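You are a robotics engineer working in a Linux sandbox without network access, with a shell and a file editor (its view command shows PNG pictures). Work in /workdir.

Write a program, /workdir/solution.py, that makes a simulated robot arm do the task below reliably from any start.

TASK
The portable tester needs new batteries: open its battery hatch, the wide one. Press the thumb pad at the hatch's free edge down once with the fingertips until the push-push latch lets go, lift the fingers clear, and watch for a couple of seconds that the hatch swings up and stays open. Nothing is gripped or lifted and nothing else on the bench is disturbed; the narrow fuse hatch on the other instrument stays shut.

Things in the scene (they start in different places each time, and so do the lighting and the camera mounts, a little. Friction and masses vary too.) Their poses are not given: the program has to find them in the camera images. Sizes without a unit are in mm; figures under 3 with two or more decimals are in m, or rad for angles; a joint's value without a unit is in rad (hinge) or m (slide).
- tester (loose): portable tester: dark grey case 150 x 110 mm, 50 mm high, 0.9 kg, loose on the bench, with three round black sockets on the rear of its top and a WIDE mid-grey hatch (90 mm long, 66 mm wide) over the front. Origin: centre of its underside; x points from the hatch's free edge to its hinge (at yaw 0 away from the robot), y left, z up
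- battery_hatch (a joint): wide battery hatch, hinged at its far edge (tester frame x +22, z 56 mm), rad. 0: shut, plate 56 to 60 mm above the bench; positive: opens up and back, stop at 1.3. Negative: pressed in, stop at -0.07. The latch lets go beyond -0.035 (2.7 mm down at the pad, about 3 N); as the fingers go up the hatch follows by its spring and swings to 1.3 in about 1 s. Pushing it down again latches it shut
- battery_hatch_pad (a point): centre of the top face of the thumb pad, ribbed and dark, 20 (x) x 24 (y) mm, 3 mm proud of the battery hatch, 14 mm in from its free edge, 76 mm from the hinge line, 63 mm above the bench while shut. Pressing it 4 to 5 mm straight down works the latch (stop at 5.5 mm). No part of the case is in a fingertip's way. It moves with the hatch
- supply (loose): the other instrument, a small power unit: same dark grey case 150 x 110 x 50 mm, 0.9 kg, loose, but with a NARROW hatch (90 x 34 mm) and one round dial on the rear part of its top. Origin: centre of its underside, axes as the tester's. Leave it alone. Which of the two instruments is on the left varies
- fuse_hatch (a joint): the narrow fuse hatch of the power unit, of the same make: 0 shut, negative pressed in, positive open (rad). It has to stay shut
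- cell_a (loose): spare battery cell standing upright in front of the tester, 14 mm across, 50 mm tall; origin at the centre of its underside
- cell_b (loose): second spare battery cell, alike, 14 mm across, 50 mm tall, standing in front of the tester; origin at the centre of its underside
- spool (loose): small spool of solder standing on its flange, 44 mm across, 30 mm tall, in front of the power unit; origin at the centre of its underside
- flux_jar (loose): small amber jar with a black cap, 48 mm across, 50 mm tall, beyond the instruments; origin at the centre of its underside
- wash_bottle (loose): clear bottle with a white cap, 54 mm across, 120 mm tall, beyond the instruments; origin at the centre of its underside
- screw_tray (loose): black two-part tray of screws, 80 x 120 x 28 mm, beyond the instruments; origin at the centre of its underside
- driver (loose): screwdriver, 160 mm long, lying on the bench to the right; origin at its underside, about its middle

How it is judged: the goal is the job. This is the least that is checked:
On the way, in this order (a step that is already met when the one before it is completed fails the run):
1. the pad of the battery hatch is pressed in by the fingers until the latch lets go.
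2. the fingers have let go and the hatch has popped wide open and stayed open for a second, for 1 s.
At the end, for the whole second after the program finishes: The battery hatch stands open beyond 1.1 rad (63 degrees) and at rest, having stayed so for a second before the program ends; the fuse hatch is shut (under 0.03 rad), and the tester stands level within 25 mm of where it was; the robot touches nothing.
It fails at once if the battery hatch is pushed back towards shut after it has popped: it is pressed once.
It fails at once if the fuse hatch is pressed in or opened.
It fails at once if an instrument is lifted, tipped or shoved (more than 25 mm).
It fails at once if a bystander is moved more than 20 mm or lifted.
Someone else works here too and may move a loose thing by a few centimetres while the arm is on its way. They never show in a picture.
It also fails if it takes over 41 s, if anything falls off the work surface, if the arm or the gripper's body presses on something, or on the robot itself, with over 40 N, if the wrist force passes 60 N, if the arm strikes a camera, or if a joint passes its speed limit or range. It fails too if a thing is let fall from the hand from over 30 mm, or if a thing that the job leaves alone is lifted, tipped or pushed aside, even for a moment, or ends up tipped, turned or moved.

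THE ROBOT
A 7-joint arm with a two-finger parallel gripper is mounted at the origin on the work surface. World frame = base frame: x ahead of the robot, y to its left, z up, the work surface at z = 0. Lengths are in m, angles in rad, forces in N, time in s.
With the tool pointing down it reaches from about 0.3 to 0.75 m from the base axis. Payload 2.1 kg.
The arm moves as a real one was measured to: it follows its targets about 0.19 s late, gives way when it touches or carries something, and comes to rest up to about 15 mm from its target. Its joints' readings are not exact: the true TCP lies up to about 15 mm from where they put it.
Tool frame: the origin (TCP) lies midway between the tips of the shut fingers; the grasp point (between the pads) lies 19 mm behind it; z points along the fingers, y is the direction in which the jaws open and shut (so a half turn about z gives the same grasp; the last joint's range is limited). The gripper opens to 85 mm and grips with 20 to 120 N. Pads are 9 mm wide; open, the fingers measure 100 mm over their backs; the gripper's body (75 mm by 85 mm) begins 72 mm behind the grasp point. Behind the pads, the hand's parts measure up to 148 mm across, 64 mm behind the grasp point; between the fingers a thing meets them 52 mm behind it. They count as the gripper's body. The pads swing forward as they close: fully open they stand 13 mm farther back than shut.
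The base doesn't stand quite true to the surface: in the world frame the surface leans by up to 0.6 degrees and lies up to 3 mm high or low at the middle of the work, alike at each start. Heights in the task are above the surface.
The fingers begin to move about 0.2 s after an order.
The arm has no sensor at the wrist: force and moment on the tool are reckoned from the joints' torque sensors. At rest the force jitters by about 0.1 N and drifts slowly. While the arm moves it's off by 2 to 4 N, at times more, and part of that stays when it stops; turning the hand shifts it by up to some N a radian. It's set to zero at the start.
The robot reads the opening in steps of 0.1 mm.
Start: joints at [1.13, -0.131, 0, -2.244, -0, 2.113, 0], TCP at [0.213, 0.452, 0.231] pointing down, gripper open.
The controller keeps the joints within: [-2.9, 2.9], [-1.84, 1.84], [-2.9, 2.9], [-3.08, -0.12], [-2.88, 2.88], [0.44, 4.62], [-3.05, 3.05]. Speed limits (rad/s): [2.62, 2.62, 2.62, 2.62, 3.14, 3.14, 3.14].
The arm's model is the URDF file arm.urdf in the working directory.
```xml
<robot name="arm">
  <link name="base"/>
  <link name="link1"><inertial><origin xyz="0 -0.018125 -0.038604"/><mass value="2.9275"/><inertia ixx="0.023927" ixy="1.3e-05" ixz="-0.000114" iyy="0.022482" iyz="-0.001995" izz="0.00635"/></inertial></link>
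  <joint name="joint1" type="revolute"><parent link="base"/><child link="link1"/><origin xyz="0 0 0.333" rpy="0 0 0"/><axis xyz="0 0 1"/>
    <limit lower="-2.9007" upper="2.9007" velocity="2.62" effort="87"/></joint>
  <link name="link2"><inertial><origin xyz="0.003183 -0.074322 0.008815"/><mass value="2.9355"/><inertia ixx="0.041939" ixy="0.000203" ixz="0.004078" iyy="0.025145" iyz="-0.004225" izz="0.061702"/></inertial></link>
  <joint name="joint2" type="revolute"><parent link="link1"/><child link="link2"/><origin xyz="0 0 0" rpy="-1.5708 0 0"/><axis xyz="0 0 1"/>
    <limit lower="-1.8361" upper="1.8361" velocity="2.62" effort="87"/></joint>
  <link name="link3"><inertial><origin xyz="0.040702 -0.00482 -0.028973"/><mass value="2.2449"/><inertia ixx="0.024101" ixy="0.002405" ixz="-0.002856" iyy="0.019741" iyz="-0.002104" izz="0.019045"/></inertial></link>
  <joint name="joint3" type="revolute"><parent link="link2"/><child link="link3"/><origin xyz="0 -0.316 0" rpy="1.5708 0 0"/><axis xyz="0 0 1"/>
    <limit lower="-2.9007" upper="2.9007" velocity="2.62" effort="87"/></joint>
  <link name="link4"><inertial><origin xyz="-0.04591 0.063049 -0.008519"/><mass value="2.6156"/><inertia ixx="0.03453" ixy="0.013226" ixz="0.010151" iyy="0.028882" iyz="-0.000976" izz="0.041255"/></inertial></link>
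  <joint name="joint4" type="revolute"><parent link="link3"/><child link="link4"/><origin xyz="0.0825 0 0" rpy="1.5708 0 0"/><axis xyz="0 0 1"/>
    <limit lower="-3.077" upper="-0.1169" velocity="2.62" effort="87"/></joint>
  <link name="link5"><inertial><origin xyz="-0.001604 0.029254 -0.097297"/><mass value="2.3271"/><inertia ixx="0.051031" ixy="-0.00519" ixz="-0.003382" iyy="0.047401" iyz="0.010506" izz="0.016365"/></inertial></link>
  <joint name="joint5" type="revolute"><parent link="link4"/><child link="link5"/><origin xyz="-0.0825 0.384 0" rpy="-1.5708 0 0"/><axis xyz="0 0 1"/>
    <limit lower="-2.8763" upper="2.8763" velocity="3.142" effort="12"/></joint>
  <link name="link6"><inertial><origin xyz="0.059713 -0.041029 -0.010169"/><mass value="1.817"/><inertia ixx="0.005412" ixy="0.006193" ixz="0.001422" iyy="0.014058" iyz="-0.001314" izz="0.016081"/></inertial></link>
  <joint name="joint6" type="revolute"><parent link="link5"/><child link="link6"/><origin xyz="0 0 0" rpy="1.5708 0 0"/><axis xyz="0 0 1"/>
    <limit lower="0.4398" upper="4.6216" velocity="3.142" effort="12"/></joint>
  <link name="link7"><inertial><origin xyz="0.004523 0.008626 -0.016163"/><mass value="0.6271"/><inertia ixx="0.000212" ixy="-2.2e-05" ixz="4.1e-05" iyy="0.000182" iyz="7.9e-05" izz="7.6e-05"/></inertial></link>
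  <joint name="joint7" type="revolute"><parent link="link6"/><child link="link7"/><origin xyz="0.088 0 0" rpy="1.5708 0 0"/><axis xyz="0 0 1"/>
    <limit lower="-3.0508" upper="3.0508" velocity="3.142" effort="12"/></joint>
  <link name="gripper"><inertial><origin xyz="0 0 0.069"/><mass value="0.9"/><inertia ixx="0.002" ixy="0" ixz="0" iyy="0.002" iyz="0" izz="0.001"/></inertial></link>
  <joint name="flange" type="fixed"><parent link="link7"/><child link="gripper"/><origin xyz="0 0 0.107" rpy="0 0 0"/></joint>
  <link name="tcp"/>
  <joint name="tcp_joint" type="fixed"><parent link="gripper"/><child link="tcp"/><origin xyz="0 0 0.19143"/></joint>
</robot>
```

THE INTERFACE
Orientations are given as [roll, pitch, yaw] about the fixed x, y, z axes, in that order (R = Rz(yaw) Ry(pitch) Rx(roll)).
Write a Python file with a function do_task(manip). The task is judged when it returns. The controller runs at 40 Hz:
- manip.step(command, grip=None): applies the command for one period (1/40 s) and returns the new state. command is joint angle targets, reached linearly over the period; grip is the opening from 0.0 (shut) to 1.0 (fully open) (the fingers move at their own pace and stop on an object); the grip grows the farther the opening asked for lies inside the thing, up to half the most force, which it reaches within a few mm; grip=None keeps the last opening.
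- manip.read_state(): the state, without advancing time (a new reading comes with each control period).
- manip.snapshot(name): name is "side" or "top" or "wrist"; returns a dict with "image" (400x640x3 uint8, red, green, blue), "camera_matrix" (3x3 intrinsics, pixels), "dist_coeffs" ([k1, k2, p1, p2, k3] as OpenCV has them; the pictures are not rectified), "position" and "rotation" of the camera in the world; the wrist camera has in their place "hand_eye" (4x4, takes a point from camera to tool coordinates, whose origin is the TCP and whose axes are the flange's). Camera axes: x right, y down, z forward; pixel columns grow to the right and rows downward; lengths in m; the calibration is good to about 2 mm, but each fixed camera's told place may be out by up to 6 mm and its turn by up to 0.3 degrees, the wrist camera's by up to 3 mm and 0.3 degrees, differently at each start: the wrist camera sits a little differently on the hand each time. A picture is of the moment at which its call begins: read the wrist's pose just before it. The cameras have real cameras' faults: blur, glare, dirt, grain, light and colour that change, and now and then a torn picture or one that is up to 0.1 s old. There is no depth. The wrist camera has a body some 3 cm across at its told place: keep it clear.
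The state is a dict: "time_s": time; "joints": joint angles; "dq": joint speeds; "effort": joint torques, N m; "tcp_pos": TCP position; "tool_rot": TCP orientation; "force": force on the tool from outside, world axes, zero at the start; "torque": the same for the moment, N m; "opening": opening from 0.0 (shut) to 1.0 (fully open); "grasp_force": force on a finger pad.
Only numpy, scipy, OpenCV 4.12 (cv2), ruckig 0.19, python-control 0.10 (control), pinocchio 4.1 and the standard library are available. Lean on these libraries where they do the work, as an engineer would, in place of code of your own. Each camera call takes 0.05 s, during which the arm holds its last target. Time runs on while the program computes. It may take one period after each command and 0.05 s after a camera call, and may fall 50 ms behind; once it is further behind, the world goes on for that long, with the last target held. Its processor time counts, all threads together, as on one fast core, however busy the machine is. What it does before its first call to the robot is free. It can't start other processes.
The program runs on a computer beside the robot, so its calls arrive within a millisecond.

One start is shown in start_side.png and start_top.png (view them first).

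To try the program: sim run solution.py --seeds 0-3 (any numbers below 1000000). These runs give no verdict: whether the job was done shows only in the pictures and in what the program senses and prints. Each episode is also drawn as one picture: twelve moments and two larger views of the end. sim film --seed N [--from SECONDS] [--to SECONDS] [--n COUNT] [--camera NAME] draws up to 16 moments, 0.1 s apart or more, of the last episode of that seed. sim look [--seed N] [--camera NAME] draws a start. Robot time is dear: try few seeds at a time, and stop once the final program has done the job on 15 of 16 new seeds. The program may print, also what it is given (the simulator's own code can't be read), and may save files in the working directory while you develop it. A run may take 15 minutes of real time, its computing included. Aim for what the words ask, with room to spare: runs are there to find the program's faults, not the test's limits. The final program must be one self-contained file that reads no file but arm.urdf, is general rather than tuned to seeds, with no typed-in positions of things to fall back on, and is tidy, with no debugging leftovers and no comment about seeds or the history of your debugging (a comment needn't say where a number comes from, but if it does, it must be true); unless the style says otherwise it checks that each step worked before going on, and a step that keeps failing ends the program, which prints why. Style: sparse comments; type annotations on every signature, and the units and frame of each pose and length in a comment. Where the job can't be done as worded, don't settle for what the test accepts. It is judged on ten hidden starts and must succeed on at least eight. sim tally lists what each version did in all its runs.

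View /workdir/start_side.png

View /workdir/start_top.png

```bash
cd /workdir; ls -la; sim --help; sim run --help; sim look --help; sim film --help; nproc
```

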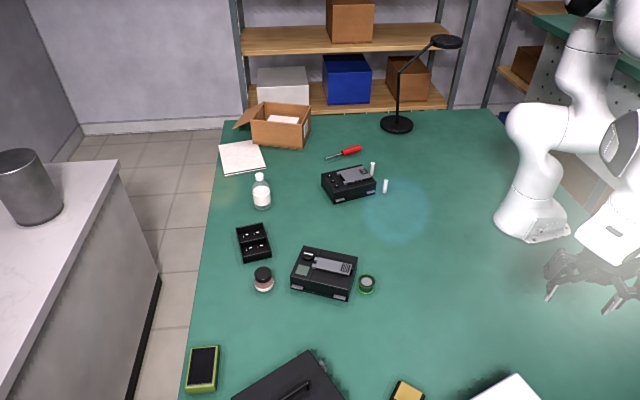

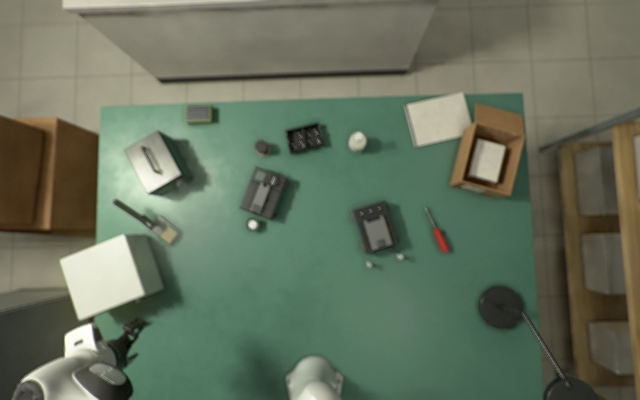

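```text
total 576
drwxr-xr-x  3 agent agent   4096 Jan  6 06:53 .
drwxr-xr-x 23 root  root    4096 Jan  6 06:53 ..
-rw-r--r--  1 agent agent   3549 Jan  1  1970 arm.urdf
drwxr-xr-x  2 agent agent   4096 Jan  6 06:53 pics
-rw-r--r--  1 agent agent 276154 Jan  1  1970 start_side.png
-rw-r--r--  1 agent agent 293970 Jan  1  1970 start_top.png
usage: sim [-h] {run,look,film,tally} ...

positional arguments:
  {run,look,film,tally}

options:
  -h, --help            show this help message and exit
usage: sim run [-h] [--seeds SEEDS] [--film] program

positional arguments:
  program

options:
  -h, --help     show this help message and exit
  --seeds SEEDS
  --film
usage: sim look [-h] [--seed SEED] [--camera CAMERA]

options:
  -h, --help       show this help message and exit
  --seed SEED
  --camera CAMERA
usage: sim film [-h] [--seed SEED] [--from START] [--to STOP] [--n N]
                [--camera CAMERA]

options:
  -h, --help       show this help message and exit
  --seed SEED
  --from START
  --to STOP
  --n N
  --camera CAMERA
4
```

```bash
cd /workdir; for s in 1 2 3 4 5 6; do sim look --seed $s --camera top; done; sim look --seed 1 --camera wrist; sim look --seed 1; ls pics; python3 -c "import cv2,pinocchio,ruckig;print('ok')"; sim tally
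```

```text
picture: /workdir/pics/look_1.png
picture: /workdir/pics/look_2.png
picture: /workdir/pics/look_3.png
picture: /workdir/pics/look_4.png
picture: /workdir/pics/look_5.png
picture: /workdir/pics/look_6.png
picture: /workdir/pics/look_7.png
picture: /workdir/pics/look_8.png
look_1.png
look_2.png
look_3.png
look_4.png
look_5.png
look_6.png
look_7.png
look_8.png
ok
no runs yet
```

```bash
cd /workdir; python3 -c "
import cv2,numpy as np
I=[cv2.imread(f'pics/look_{i}.png') for i in range(1,9)]
print([i.shape for i in I])
I=[cv2.resize(i,(640,400)) for i in I]
cv2.imwrite('m.png',np.vstack([np.hstack(I[k:k+2]) for k in (0,2,4,6)]))"
```

View /workdir/m.png

```text
[(400, 640, 3), (400, 640, 3), (400, 640, 3), (400, 640, 3), (400, 640, 3), (400, 640, 3), (400, 640, 3), (400, 640, 3)]
```

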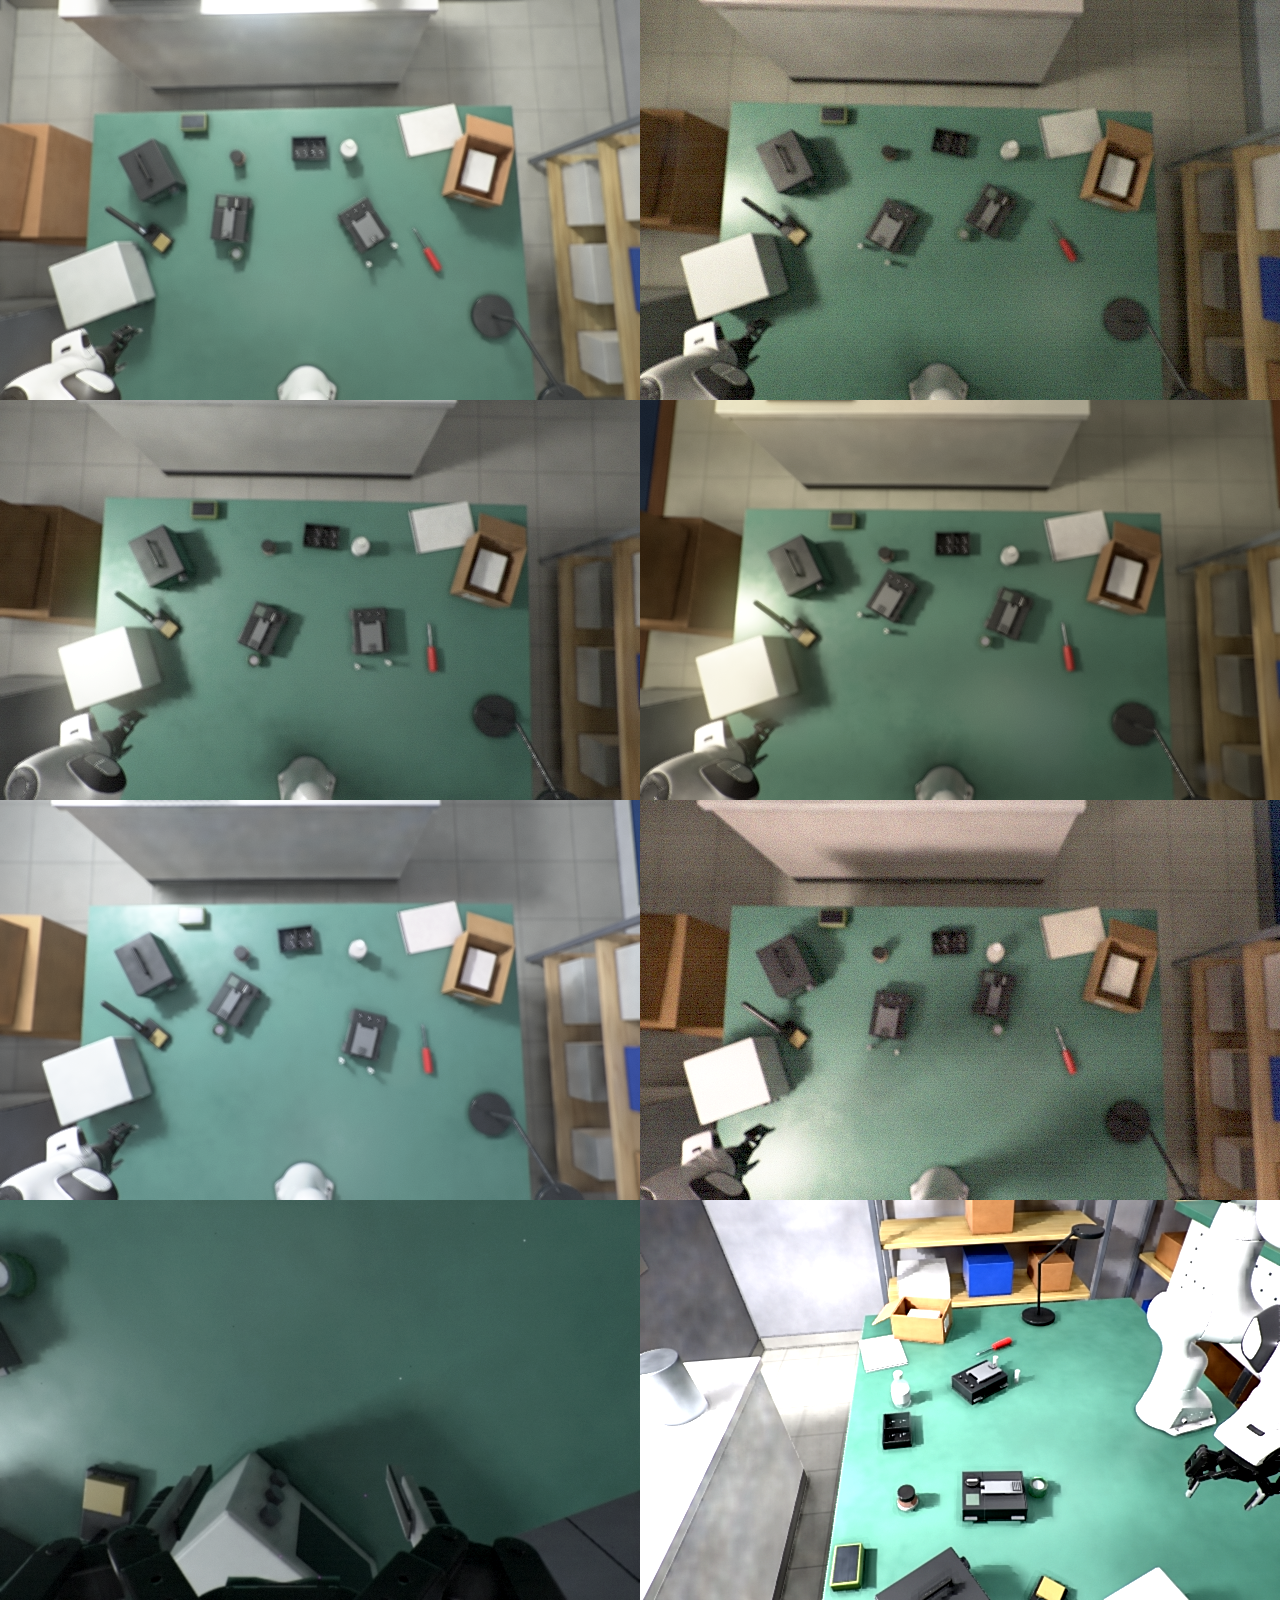

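```bash
cd /workdir; mkdir -p d; cat > p0.py <<'E'
import numpy as np,pickle,time
def do_task(m):
    np.set_printoptions(precision=4,suppress=True)
    s=m.read_state();print(s)
    for n in ('top','side','wrist'):
        d=m.snapshot(n);print(n,{k:v for k,v in d.items() if k!='image'})
E
sim run p0.py --seeds 1
```

```text
seed 1: ran (1.45 s)
  peaks (forces smoothed over 0.04 s; joint_speed as a share of its limit): {'wrist_N': 0.04, 'joint_speed': 0.0}
  printed:
    {'time_s': 0.0, 'joints': array([ 1.13  , -0.1307,  0.    , -2.2455,  0.    ,  2.1127, -0.    ]), 'dq': array([-0.0015, -0.0003,  0.0018,  0.0014,  0.001 ,  0.0016,  0.0009]), 'effort': array([ -0.0971, -26.8706,  -0.2096,  23.3071,   0.6865,   2.4295,
             0.0521]), 'tcp_pos': array([0.213 , 0.4515, 0.2303]), 'tool_rot': array([-3.1416,  0.0021,  1.13  ]), 'force': array([0., 0., 0.]), 'torque': array([ 0.0039, -0.009 ,  0.0027]), 'grasp_force': 0.0, 'opening': 0.9993676814988289}
    top {'camera_matrix': array([[359.5   ,   0.    , 327.5389],
           [  0.    , 359.1111, 200.    ],
           [  0.    ,   0.    ,   1.    ]]), 'dist_coeffs': array([-0.0546,  0.0641,  0.0003, -0.    , -0.0207]), 'position': array([ 0.4786, -0.0825,  1.2209]), 'rotation': array([-3.0311,  0.0113, -1.5909])}
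    side {'camera_matrix': array([[391.42,   0.  , 319.06],
           [  0.  , 390.97, 198.53],
           [  0.  ,   0.  ,   1.  ]]), 'dist_coeffs': array([-0.0547,  0.0615,  0.0004,  0.0008, -0.0205]), 'position': array([0.6899, 0.7847, 0.8298]), 'rotation': array([-2.2975,  0.016 ,  3.0326])}
    wrist {'camera_matrix': array([[360.3333,   0.    , 320.3333],
           [  0.    , 360.1667, 199.8333],
           [  0.    ,   0.    ,   1.    ]]), 'dist_coeffs': array([-0.028 ,  0.0185,  0.    ,  0.    ,  0.    ]), 'hand_eye': array([[-0.0008,  0.9551,  0.2962, -0.0849],
           [-1.    , -0.0011,  0.0009, -0.008 ],
           [ 0.0012, -0.2962,  0.9551, -0.1713],
           [ 0.    ,  0.    ,  0.    ,  1.    ]])}
1 run
```

```bash
cd /workdir; cat > lib.py <<'E'
import numpy as np, cv2, pinocchio as pin
from ruckig import Ruckig, InputParameter, Trajectory
from scipy.spatial.transform import Rotation as Rot
M=pin.buildModelFromUrdf('arm.urdf');D=M.createData();F=M.getFrameId('tcp')
def R(rpy): return Rot.from_euler('xyz',rpy).as_matrix()
def ik(p,yaw,q):
    q=q.copy();Rt=R([np.pi,0,yaw])
    for _ in range(50):
        pin.framesForwardKinematics(M,D,q);T=D.oMf[F]
        e=np.r_[p-T.translation,pin.log3(Rt@T.rotation.T)]
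        if np.abs(e).max()<1e-6:break
        J=pin.computeFrameJacobian(M,D,q,F,pin.LOCAL_WORLD_ALIGNED);J[:,2]=0
        d=np.linalg.pinv(J)@e;q+=d*min(1,.3/np.abs(d).max())
    return q
def plane(d,uv,z):
    n=cv2.undistortPoints(np.array([[uv]],float),d['camera_matrix'],d['dist_coeffs'])[0,0]
    r=R(d['rotation'])@np.r_[n,1];p=d['position'];return p+r*(z-p[2])/r[2]
E
cat > p1.py <<'E'
import sys;sys.path.insert(0,'/workdir')
exec(open('/workdir/lib.py').read())
import pickle
def do_task(m):
    np.set_printoptions(precision=4,suppress=True)
    s=m.read_state();q=s['joints'].copy();log=[];shots=[]
    d=m.snapshot('top');c=plane(d,(368,230),.06);print(c)
    def go(p,yaw,T):
        nonlocal q
        q1=ik(np.array(p),yaw,q);n=int(T*40)
        for i in range(1,n+1):
            u=i/n;u=u**3*(10-15*u+6*u*u);c=q+(q1-q)*u;s=m.step(c,0.);log.append((c,s))
        q=q1
        for i in range(30):s=m.step(q);log.append((q,s))
        print(p,s['tcp_pos']-p,s['tool_rot'],s['force'])
        shots.append((m.read_state(),m.snapshot('wrist'),m.snapshot('top'),m.snapshot('side')))
    go([.23,.43,.32],1.1,1)
    go([c[0]-.03,c[1],.25],0,2.5)
    go([c[0]-.03,c[1]-.015,.16],.45,1.5)
    go([c[0]-.03,c[1]-.015,.11],.45,1.5)
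    go([c[0]-.03,c[1]-.015,.09],.45,3)
    go([c[0]-.03,c[1]-.015,.2],.45,1.5)
    go([.52,.19,.2],0,2)
    pickle.dump((log,shots),open('/workdir/d/p1.pkl','wb'))
E
sim run p1.py --seeds 1; python3 -c "
import pickle,cv2,numpy as np
l,s=pickle.load(open('d/p1.pkl','rb'))
I=[x[1]['image'][...,::-1] for x in s[1:]]
cv2.imwrite('m.png',np.vstack([np.hstack(I[k:k+2]) for k in (0,2,4)]))"
```

View /workdir/m.png

```text
seed 1: ran (20.65 s)
  peaks (forces smoothed over 0.04 s; joint_speed as a share of its limit): {'wrist_N': 1.13, 'joint_speed': 0.42}
  printed:
    [ 0.5076 -0.2002  0.06  ]
    [0.23, 0.43, 0.32] [-0.0006  0.0031 -0.0044] [-3.1415 -0.0115  1.0883] [0.556  1.1054 1.4034]
    [np.float64(0.47757451949481566), np.float64(-0.2002012328602943), 0.25] [-0.0033  0.0023 -0.0001] [-3.1339  0.0152 -0.0072] [-4.3866  1.0457  1.6789]
    [np.float64(0.47757451949481566), np.float64(-0.2152012328602943), 0.16] [-0.0028  0.0026 -0.0009] [-3.1282  0.0122  0.4371] [-2.8374 -0.8618  1.0202]
    [np.float64(0.47757451949481566), np.float64(-0.2152012328602943), 0.11] [-0.0028  0.0024 -0.0001] [-3.1295  0.0126  0.4372] [-3.251   0.9752  0.7968]
    [np.float64(0.47757451949481566), np.float64(-0.2152012328602943), 0.09] [-0.0028  0.0022  0.0008] [-3.1303  0.0127  0.4373] [-2.9029 -0.0426  1.3161]
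    [np.float64(0.47757451949481566), np.float64(-0.2152012328602943), 0.2] [ 0.0029  0.0002 -0.0071] [ 3.1348 -0.0062  0.4371] [-5.1024 -0.2408 -1.4904]
    [0.52, 0.19, 0.2] [-0.0016 -0.0008 -0.0038] [-3.1366 -0.0129  0.0109] [-3.7968 -1.4017 -0.4145]
seed 1 drawn, picture: /workdir/pics/film_2_1.png
1 run
```

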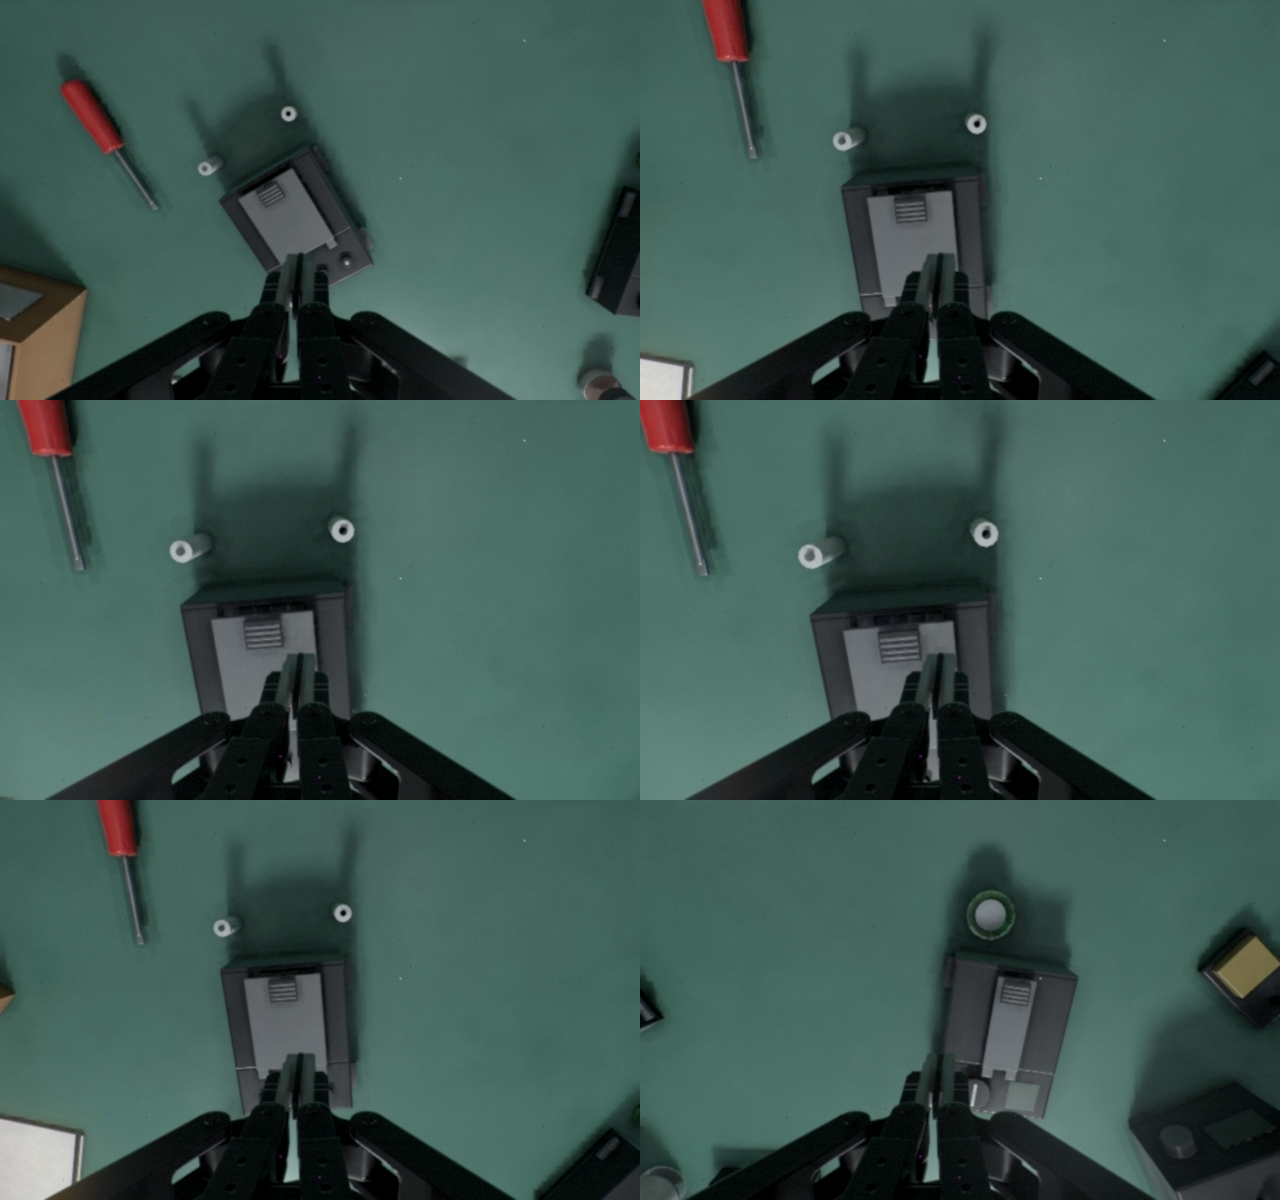

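```bash
cd /workdir; cat > a.py <<'E'
exec(open('lib.py').read())
import pickle
l,s=pickle.load(open('d/p1.pkl','rb'))
def ortho(d,Rc,pc,c,yaw,z=.06,res=.0004,n=500):
    g=(np.arange(n)-n/2)*res;Y,X=np.meshgrid(-g,-g)
    P=np.stack([X,Y,0*X],-1).reshape(-1,3)@R([0,0,yaw]).T+[c[0],c[1],z]
    uv,_=cv2.projectPoints((P-pc)@Rc,np.zeros(3),np.zeros(3),d['camera_matrix'],d['dist_coeffs'])
    return cv2.remap(d['image'],uv.reshape(n,n,2).astype('f4'),None,cv2.INTER_CUBIC)[...,::-1]
O=[]
for k in (1,2,4,6):
    st,d,_,_=s[k];Rt=R(st['tool_rot']);H=d['hand_eye']
    O.append(ortho(d,Rt@H[:3,:3],st['tcp_pos']+Rt@H[:3,3],[.52,-.2] if k<6 else [.52,.25],.45 if k<6 else 0))
for k in (1,2):
    d=s[0][k+1];O.append(ortho(d,R(d['rotation']),d['position'],[.52,-.2],.45))
cv2.imwrite('m.png',cv2.convertScaleAbs(np.vstack([np.hstack(O[:3]),np.hstack(O[3:])]),alpha=1.5))
np.set_printoptions(precision=4,suppress=True,linewidth=150)
for c,st in l[::8]:
    pin.framesForwardKinematics(M,D,c);print(round(st['time_s'],2),D.oMf[F].translation,st['tcp_pos']-D.oMf[F].translation,st['force'].round(1),(st['joints']-c).round(4))
E
python3 a.py
```

View /workdir/m.png

View /workdir/pics/film_2_1.png

```text
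0.07 [0.213  0.4515 0.2303] [ 0. -0. -0.] [ 0.1  0.  -0. ] [ 0.  0. -0. -0.  0.  0.  0.]
0.28 [0.2147 0.4505 0.2373] [-0.0018  0.0009 -0.0072] [-0.   0.9 -0.6] [ 0.004   0.0077  0.     -0.0107 -0.      0.0178  0.0016]
0.47 [0.2204 0.4459 0.2625] [-0.0063  0.0061 -0.0305] [ 0.6  1.6 -0.9] [ 0.0166  0.0343 -0.     -0.0437  0.      0.0792  0.0074]
0.68 [0.2264 0.4378 0.2952] [-0.0064  0.0116 -0.0426] [ 0.3  0.9 -1.5] [ 0.022   0.0517 -0.     -0.056   0.      0.1075  0.0148]
0.88 [0.2295 0.4312 0.3164] [-0.0026  0.0109 -0.0285] [ 0.2  2.5 -0.9] [ 0.0153  0.0343 -0.0003 -0.0388 -0.      0.0782  0.0184]
1.07 [0.23 0.43 0.32] [-0.0003  0.0051 -0.008 ] [ 0.6  1.7 -0.3] [ 0.006   0.0053 -0.0005 -0.0179  0.      0.0356  0.016 ]
1.27 [0.23 0.43 0.32] [-0.0005  0.0033 -0.0043] [0.9 1.8 0.2] [ 0.0046 -0.0013 -0.0005 -0.0152  0.      0.0264  0.0158]
1.48 [0.23 0.43 0.32] [-0.0006  0.0031 -0.0044] [0.5 1.2 1.4] [ 0.0046 -0.0013 -0.0005 -0.0152  0.      0.0256  0.0158]
1.68 [0.23 0.43 0.32] [-0.0006  0.0031 -0.0044] [0.8 1.3 1.5] [ 0.0046 -0.0013 -0.0005 -0.0152  0.      0.0255  0.0158]
2.02 [0.2302 0.4299 0.32  ] [-0.0008  0.0031 -0.0044] [0.5 1.  1.7] [ 0.005  -0.0013 -0.0005 -0.0152 -0.      0.0254  0.0159]
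2.23 [0.2373 0.4265 0.3192] [-0.0077  0.0064 -0.0036] [0.9 1.5 1.2] [ 0.0206 -0.0028 -0.0005 -0.0148  0.      0.0236  0.02  ]
2.42 [0.2624 0.4132 0.3166] [-0.0255  0.0158 -0.001 ] [-1.8  1.7  0.6] [ 0.0617 -0.0079 -0.0005 -0.0133  0.      0.0168  0.0332]
2.62 [0.3082 0.3836 0.3114] [-0.0452  0.0298  0.0029] [-2.3  3.   1.3] [ 0.1118 -0.0151 -0.0015 -0.0103  0.      0.004   0.0463]
2.83 [0.3687 0.3315 0.3039] [-0.0588  0.0478  0.0053] [-1.3  1.8  0.8] [ 0.1589 -0.0192 -0.0056 -0.006   0.     -0.0148  0.055 ]
3.02 [0.4309 0.254  0.2945] [-0.0605  0.0686  0.0068] [-0.1  2.5  0.9] [ 0.1938 -0.0199 -0.0103 -0.0007  0.     -0.0315  0.0592]
3.23 [0.4802 0.1557 0.2841] [-0.0468  0.0871  0.0076] [-0.8  2.4 -0.4] [ 0.2108 -0.0165 -0.0141  0.0051 -0.     -0.0356  0.0591]
3.42 [0.5066 0.0496 0.2738] [-0.0246  0.0933  0.0074] [-2.   2.4 -0.8] [ 0.2068 -0.0109 -0.0166  0.0109  0.     -0.0368  0.0542]
3.62 [ 0.5103 -0.0483  0.2646] [-0.0036  0.0843  0.0068] [-1.7  0.4 -1.6] [ 0.1827 -0.0051 -0.0178  0.0158  0.     -0.0369  0.0455]
3.83 [ 0.5    -0.1245  0.2574] [0.008  0.0639 0.0053] [-2.6 -0.7 -2.1] [ 0.1431 -0.0012 -0.0182  0.0163  0.     -0.0343  0.0343]
4.03 [ 0.487  -0.1732  0.2527] [0.0084 0.0393 0.0032] [-6.5 -1.  -1.5] [ 0.0955  0.0006 -0.0182  0.0132  0.     -0.0299  0.0226]
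4.22 [ 0.4793 -0.1957  0.2505] [0.0025 0.0171 0.0014] [-3.8  0.7  0.1] [ 0.0505  0.0017 -0.0182  0.0095  0.     -0.0252  0.0131]
4.42 [ 0.4776 -0.2002  0.25  ] [-0.003   0.003   0.0001] [-5.6 -1.8 -0.4] [ 0.0209  0.0023 -0.0182  0.0069  0.     -0.0218  0.0088]
4.62 [ 0.4776 -0.2002  0.25  ] [-0.0038  0.001  -0.0001] [-5.3  0.  -0. ] [ 0.0161  0.0023 -0.0175  0.0062  0.     -0.0209  0.0088]
4.83 [ 0.4776 -0.2002  0.25  ] [-0.0033  0.0022 -0.0001] [-4.5  1.7  0.9] [ 0.0161  0.0023 -0.0149  0.0062  0.     -0.0208  0.0088]
5.03 [ 0.4776 -0.2002  0.25  ] [-0.0033  0.0023 -0.0001] [-4.4  0.7  1.4] [ 0.0161  0.0023 -0.0147  0.0062  0.     -0.0208  0.0088]
5.38 [ 0.4776 -0.2002  0.25  ] [-0.0033  0.0023 -0.0001] [-4.5  1.1  1.8] [ 0.0161  0.0023 -0.0147  0.0062  0.     -0.0208  0.0088]
5.58 [ 0.4778 -0.2007  0.2476] [-0.0035  0.0028  0.0023] [-4.6  0.8  2.1] [ 0.0168 -0.0009 -0.0147  0.0087  0.     -0.0265  0.0215]
5.78 [ 0.4787 -0.2028  0.2371] [-0.0039  0.0047  0.0104] [-4.8  0.3  0.8] [ 0.0198 -0.0132 -0.0147  0.0161  0.     -0.0444  0.0628]
5.97 [ 0.4796 -0.2062  0.2185] [-0.0038  0.0066  0.0187] [-7.4 -0.   0.8] [ 0.0233 -0.0259 -0.0147  0.0233  0.     -0.0626  0.1046]
6.17 [ 0.4798 -0.21    0.1963] [-0.0031  0.0067  0.0216] [-4.5  0.6  0.6] [ 0.0239 -0.03   -0.0147  0.0266  0.     -0.0704  0.126 ]
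6.38 [ 0.4789 -0.213   0.1765] [-0.0023  0.0056  0.018 ] [-5.  -0.5  0.2] [ 0.0226 -0.0242 -0.0147  0.0247  0.     -0.0647  0.118 ]
6.58 [ 0.478  -0.2147  0.1641] [-0.0022  0.0042  0.0102] [-2.4  0.5 -0.7] [ 0.0203 -0.0122 -0.0147  0.0182  0.     -0.0483  0.0846]
6.78 [ 0.4776 -0.2152  0.1601] [-0.0028  0.0031  0.002 ] [-2.5  0.8  0.6] [ 0.018  -0.0002 -0.0147  0.0103  0.     -0.0296  0.0427]
6.97 [ 0.4776 -0.2152  0.16  ] [-0.003   0.0027 -0.001 ] [-0.8  1.   1.2] [ 0.0172  0.0041 -0.0147  0.0069  0.     -0.0218  0.0206]
7.17 [ 0.4776 -0.2152  0.16  ] [-0.0028  0.0026 -0.0009] [-2.1 -0.8  0.5] [ 0.0172  0.0041 -0.0147  0.0069  0.     -0.021   0.0164]
7.38 [ 0.4776 -0.2152  0.16  ] [-0.0028  0.0026 -0.0009] [-2.4 -1.1  1.1] [ 0.0172  0.0041 -0.0147  0.0069  0.     -0.0209  0.0157]
7.58 [ 0.4776 -0.2152  0.16  ] [-0.0028  0.0026 -0.0009] [-2.9 -0.9  1.1] [ 0.0172  0.0041 -0.0147  0.0069  0.     -0.0209  0.0155]
7.92 [ 0.4776 -0.2152  0.1593] [-0.0028  0.0026 -0.0003] [-2.8 -1.   1.1] [ 0.0172  0.003  -0.0147  0.0074  0.     -0.0225  0.0155]
8.12 [ 0.4778 -0.2153  0.1548] [-0.0029  0.0027  0.0041] [-2.3 -0.7  2. ] [ 0.0172 -0.0046 -0.0147  0.0105  0.     -0.0323  0.0155]
8.32 [ 0.4781 -0.2154  0.1454] [-0.0032  0.0028  0.01  ] [-1.9 -0.4  1.4] [ 0.0172 -0.0162 -0.0147  0.0125  0.     -0.0441  0.0155]
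8.53 [ 0.4782 -0.2155  0.1333] [-0.0033  0.0028  0.0127] [-2.5  1.  -0.1] [ 0.0172 -0.0219 -0.0147  0.0131  0.     -0.0502  0.0155]
8.72 [ 0.4781 -0.2154  0.1217] [-0.0031  0.0026  0.0115] [-2.7  0.7 -1. ] [ 0.0172 -0.0199 -0.0147  0.0126  0.     -0.0485  0.0155]
8.93 [ 0.4778 -0.2153  0.1135] [-0.003   0.0025  0.0075] [-2.   0.1 -0.1] [ 0.0172 -0.0125 -0.0147  0.0107  0.     -0.0403  0.0155]
9.12 [ 0.4776 -0.2152  0.1103] [-0.003   0.0025  0.0026] [-3.8 -1.6  1.5] [ 0.0172 -0.0035 -0.0147  0.0081  0.     -0.0295  0.0155]
9.32 [ 0.4776 -0.2152  0.11  ] [-0.003   0.0024 -0.0001] [-3.4  2.1  0.6] [ 0.0172  0.0016 -0.0147  0.0068  0.     -0.0232  0.0155]
9.53 [ 0.4776 -0.2152  0.11  ] [-0.0028  0.0024 -0.0001] [-3.   0.9  0.6] [ 0.0172  0.0018 -0.0147  0.0068  0.     -0.0225  0.0155]
9.72 [ 0.4776 -0.2152  0.11  ] [-0.0028  0.0024 -0.0001] [-2.9  1.   0.9] [ 0.0172  0.0018 -0.0147  0.0068  0.     -0.0224  0.0155]
9.93 [ 0.4776 -0.2152  0.11  ] [-0.0028  0.0024 -0.0001] [-3.3  1.   0.9] [ 0.0172  0.0018 -0.0147  0.0068  0.     -0.0224  0.0155]
10.28 [ 0.4776 -0.2152  0.11  ] [-0.0028  0.0024 -0.0001] [-3.1  0.8  0.8] [ 0.0172  0.0018 -0.0147  0.0068  0.     -0.0224  0.0155]
10.47 [ 0.4776 -0.2152  0.1098] [-0.0028  0.0024  0.0001] [-3.  1.  1.] [ 0.0172  0.0014 -0.0147  0.0069  0.     -0.0229  0.0155]
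10.68 [ 0.4776 -0.2152  0.1092] [-0.0028  0.0024  0.0007] [-2.9  0.8  0.7] [ 0.0172  0.0003 -0.0147  0.0072  0.     -0.0242  0.0155]
10.88 [ 0.4776 -0.2152  0.1081] [-0.0028  0.0024  0.0017] [-1.6  0.9  0.9] [ 0.0172 -0.0018 -0.0147  0.0073  0.     -0.026   0.0155]
11.07 [ 0.4776 -0.2152  0.1065] [-0.0029  0.0024  0.0024] [-1.5  1.3  0.4] [ 0.0172 -0.0036 -0.0147  0.007   0.     -0.0273  0.0155]
11.28 [ 0.4777 -0.2152  0.1045] [-0.0029  0.0024  0.0028] [-3.1 -1.6 -0.1] [ 0.0172 -0.0045 -0.0147  0.007   0.     -0.0281  0.0155]
11.47 [ 0.4777 -0.2152  0.1022] [-0.003   0.0024  0.003 ] [-1.1 -1.6  0.8] [ 0.0172 -0.0049 -0.0147  0.0071  0.     -0.0287  0.0155]
11.68 [ 0.4777 -0.2152  0.0997] [-0.0029  0.0024  0.0031] [-2.7 -1.  -0.8] [ 0.0172 -0.0052 -0.0147  0.0071  0.     -0.029   0.0155]
11.88 [ 0.4777 -0.2152  0.0972] [-0.0029  0.0024  0.003 ] [-2.6 -1.7 -0.3] [ 0.0172 -0.0051 -0.0147  0.0072  0.     -0.029   0.0155]
12.07 [ 0.4777 -0.2152  0.095 ] [-0.0029  0.0023  0.0028] [-2.  -1.2  1.4] [ 0.0172 -0.0047 -0.0147  0.0071  0.     -0.0285  0.0155]
12.28 [ 0.4776 -0.2152  0.093 ] [-0.0029  0.0023  0.0025] [-3.3  0.1  1.4] [ 0.0172 -0.004  -0.0147  0.007   0.     -0.0278  0.0155]
12.47 [ 0.4776 -0.2152  0.0916] [-0.0029  0.0023  0.0021] [-3.   0.2  2.3] [ 0.0172 -0.0031 -0.0147  0.0069  0.     -0.0269  0.0155]
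12.68 [ 0.4776 -0.2152  0.0906] [-0.0029  0.0023  0.0016] [-3.5  1.8  3.1] [ 0.0172 -0.0021 -0.0147  0.0068  0.     -0.0258  0.0155]
12.88 [ 0.4776 -0.2152  0.0901] [-0.0028  0.0023  0.0012] [-3.5  0.7  1.2] [ 0.0172 -0.0012 -0.0147  0.0067  0.     -0.0248  0.0155]
13.07 [ 0.4776 -0.2152  0.09  ] [-0.0028  0.0022  0.0009] [-2.8 -0.   1.2] [ 0.0172 -0.0006 -0.0147  0.0066  0.     -0.0241  0.0155]
13.28 [ 0.4776 -0.2152  0.09  ] [-0.0028  0.0022  0.0008] [-3.1 -0.2  1.3] [ 0.0172 -0.0004 -0.0147  0.0066  0.     -0.0239  0.0155]
13.47 [ 0.4776 -0.2152  0.09  ] [-0.0028  0.0022  0.0008] [-3.  -0.2  1.6] [ 0.0172 -0.0004 -0.0147  0.0066  0.     -0.0239  0.0155]
13.68 [ 0.4776 -0.2152  0.09  ] [-0.0028  0.0022  0.0008] [-2.9 -0.2  1.6] [ 0.0172 -0.0004 -0.0147  0.0066  0.     -0.0239  0.0155]
13.88 [ 0.4776 -0.2152  0.09  ] [-0.0028  0.0022  0.0008] [-2.8 -0.1  1.4] [ 0.0172 -0.0004 -0.0147  0.0066  0.     -0.0239  0.0155]
14.22 [ 0.4777 -0.2153  0.0914] [-0.003   0.0023 -0.0006] [-2.8 -0.   1.3] [ 0.0172  0.0019 -0.0147  0.0053  0.     -0.0203  0.0155]
14.43 [ 0.4788 -0.2157  0.1011] [-0.004   0.0028 -0.0103] [-3.  -0.1  1.2] [ 0.0172  0.0179 -0.0147 -0.0035  0.      0.0044  0.0155]
14.62 [ 0.4802 -0.2164  0.1212] [-0.0026  0.0022 -0.0271] [-3.2  1.2 -0.9] [ 0.0172  0.0475 -0.0147 -0.0171  0.      0.0552  0.0155]
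14.82 [ 0.4808 -0.2167  0.1478] [ 0.0021  0.0002 -0.0367] [-2.   1.7 -0.5] [ 0.0172  0.0657 -0.0147 -0.0242  0.      0.0926  0.0155]
15.03 [ 0.4799 -0.2163  0.1737] [ 0.0049 -0.0009 -0.0342] [-2.7 -0.4 -1. ] [ 0.0172  0.0611 -0.0147 -0.0227  0.      0.0897  0.0155]
15.22 [ 0.4784 -0.2156  0.192 ] [ 0.0056 -0.0011 -0.0244] [-3.5  0.6 -2.6] [ 0.0172  0.0426 -0.0147 -0.0184  0.      0.0696  0.0155]
15.43 [ 0.4776 -0.2152  0.1994] [ 0.0045 -0.0005 -0.0132] [-2.  -0.5  0.3] [ 0.0172  0.0215 -0.0147 -0.0133  0.      0.0451  0.0155]
15.62 [ 0.4776 -0.2152  0.2   ] [ 0.0033  0.     -0.0072] [-4.3 -0.7 -1.7] [ 0.0172  0.0098 -0.0147 -0.0107  0.      0.031   0.0155]
15.82 [ 0.4776 -0.2152  0.2   ] [ 0.003   0.0002 -0.0071] [-4.3  0.2 -2. ] [ 0.0172  0.0094 -0.0147 -0.0107  0.      0.0295  0.0155]
16.02 [ 0.4776 -0.2152  0.2   ] [ 0.0029  0.0002 -0.0071] [-5.1 -0.2 -1.5] [ 0.0172  0.0094 -0.0147 -0.0107  0.      0.0293  0.0155]
16.23 [ 0.4776 -0.2152  0.2   ] [ 0.0029  0.0002 -0.0071] [-5.1 -0.4 -1.4] [ 0.0172  0.0094 -0.0147 -0.0107  0.      0.0293  0.0155]
16.57 [ 0.478  -0.2144  0.2   ] [ 0.0025 -0.0006 -0.0071] [-5.1 -0.4 -1.3] [ 0.0155  0.0092 -0.0147 -0.0109  0.      0.0293  0.0128]
16.77 [ 0.4839 -0.2033  0.2   ] [-0.0031 -0.0111 -0.0072] [-3.5 -1.4 -1.7] [-0.0084  0.0066 -0.0133 -0.0142  0.      0.0299 -0.025 ]
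16.98 [ 0.4984 -0.1722  0.2001] [-0.0137 -0.0333 -0.0071] [-4.4 -2.6 -0.2] [-0.0637 -0.0006 -0.0046 -0.0229  0.      0.0316 -0.1054]
17.18 [ 0.518  -0.1192  0.2002] [-0.0193 -0.0537 -0.0058] [-2.5 -1.4 -1.6] [-0.1082 -0.0123  0.0006 -0.034   0.      0.0337 -0.1713]
17.38 [ 0.5345 -0.0486  0.2003] [-0.0163 -0.0665 -0.0035] [-4.2 -2.3 -0.6] [-0.1335 -0.0239  0.0057 -0.0429  0.      0.0344 -0.2121]
17.57 [0.5415 0.0288 0.2003] [-0.0071 -0.0703 -0.0031] [-2.7  0.5 -1. ] [-0.1396 -0.0263  0.009  -0.0452  0.      0.0355 -0.224 ]
17.77 [0.5381 0.0997 0.2002] [ 0.0024 -0.0625 -0.0036] [-3.8  0.8  0.2] [-0.125  -0.0232  0.0105 -0.0431  0.      0.0361 -0.2038]
17.98 [0.5295 0.1523 0.2001] [ 0.0065 -0.0448 -0.0039] [-5.2  0.5  0.4] [-0.0931 -0.0192  0.0109 -0.0389  0.      0.0352 -0.1556]
18.18 [0.5224 0.1814 0.2   ] [ 0.0041 -0.0233 -0.0039] [-3.6  0.3 -0.6] [-0.0535 -0.0156  0.0109 -0.0343  0.      0.0335 -0.0928]
18.38 [0.5201 0.1898 0.2   ] [-0.0004 -0.0058 -0.0039] [-5.3  1.3 -0.1] [-0.0206 -0.0126  0.0109 -0.0302  0.      0.0318 -0.0369]
18.57 [0.52 0.19 0.2 ] [-0.0018 -0.0004 -0.0038] [-4.5 -0.  -1.1] [-0.0106 -0.0111  0.0109 -0.0281  0.      0.0309 -0.0143]
18.77 [0.52 0.19 0.2 ] [-0.0016 -0.0008 -0.0038] [-3.8 -0.6 -1. ] [-0.0106 -0.0109  0.0101 -0.0277  0.      0.0306 -0.0121]
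18.98 [0.52 0.19 0.2 ] [-0.0016 -0.0008 -0.0038] [-3.6 -1.2 -0.5] [-0.0106 -0.0109  0.0101 -0.0276  0.      0.0306 -0.0116]
19.18 [0.52 0.19 0.2 ] [-0.0016 -0.0008 -0.0038] [-3.8 -1.4 -0.4] [-0.0106 -0.0109  0.0101 -0.0276  0.      0.0306 -0.0115]
```

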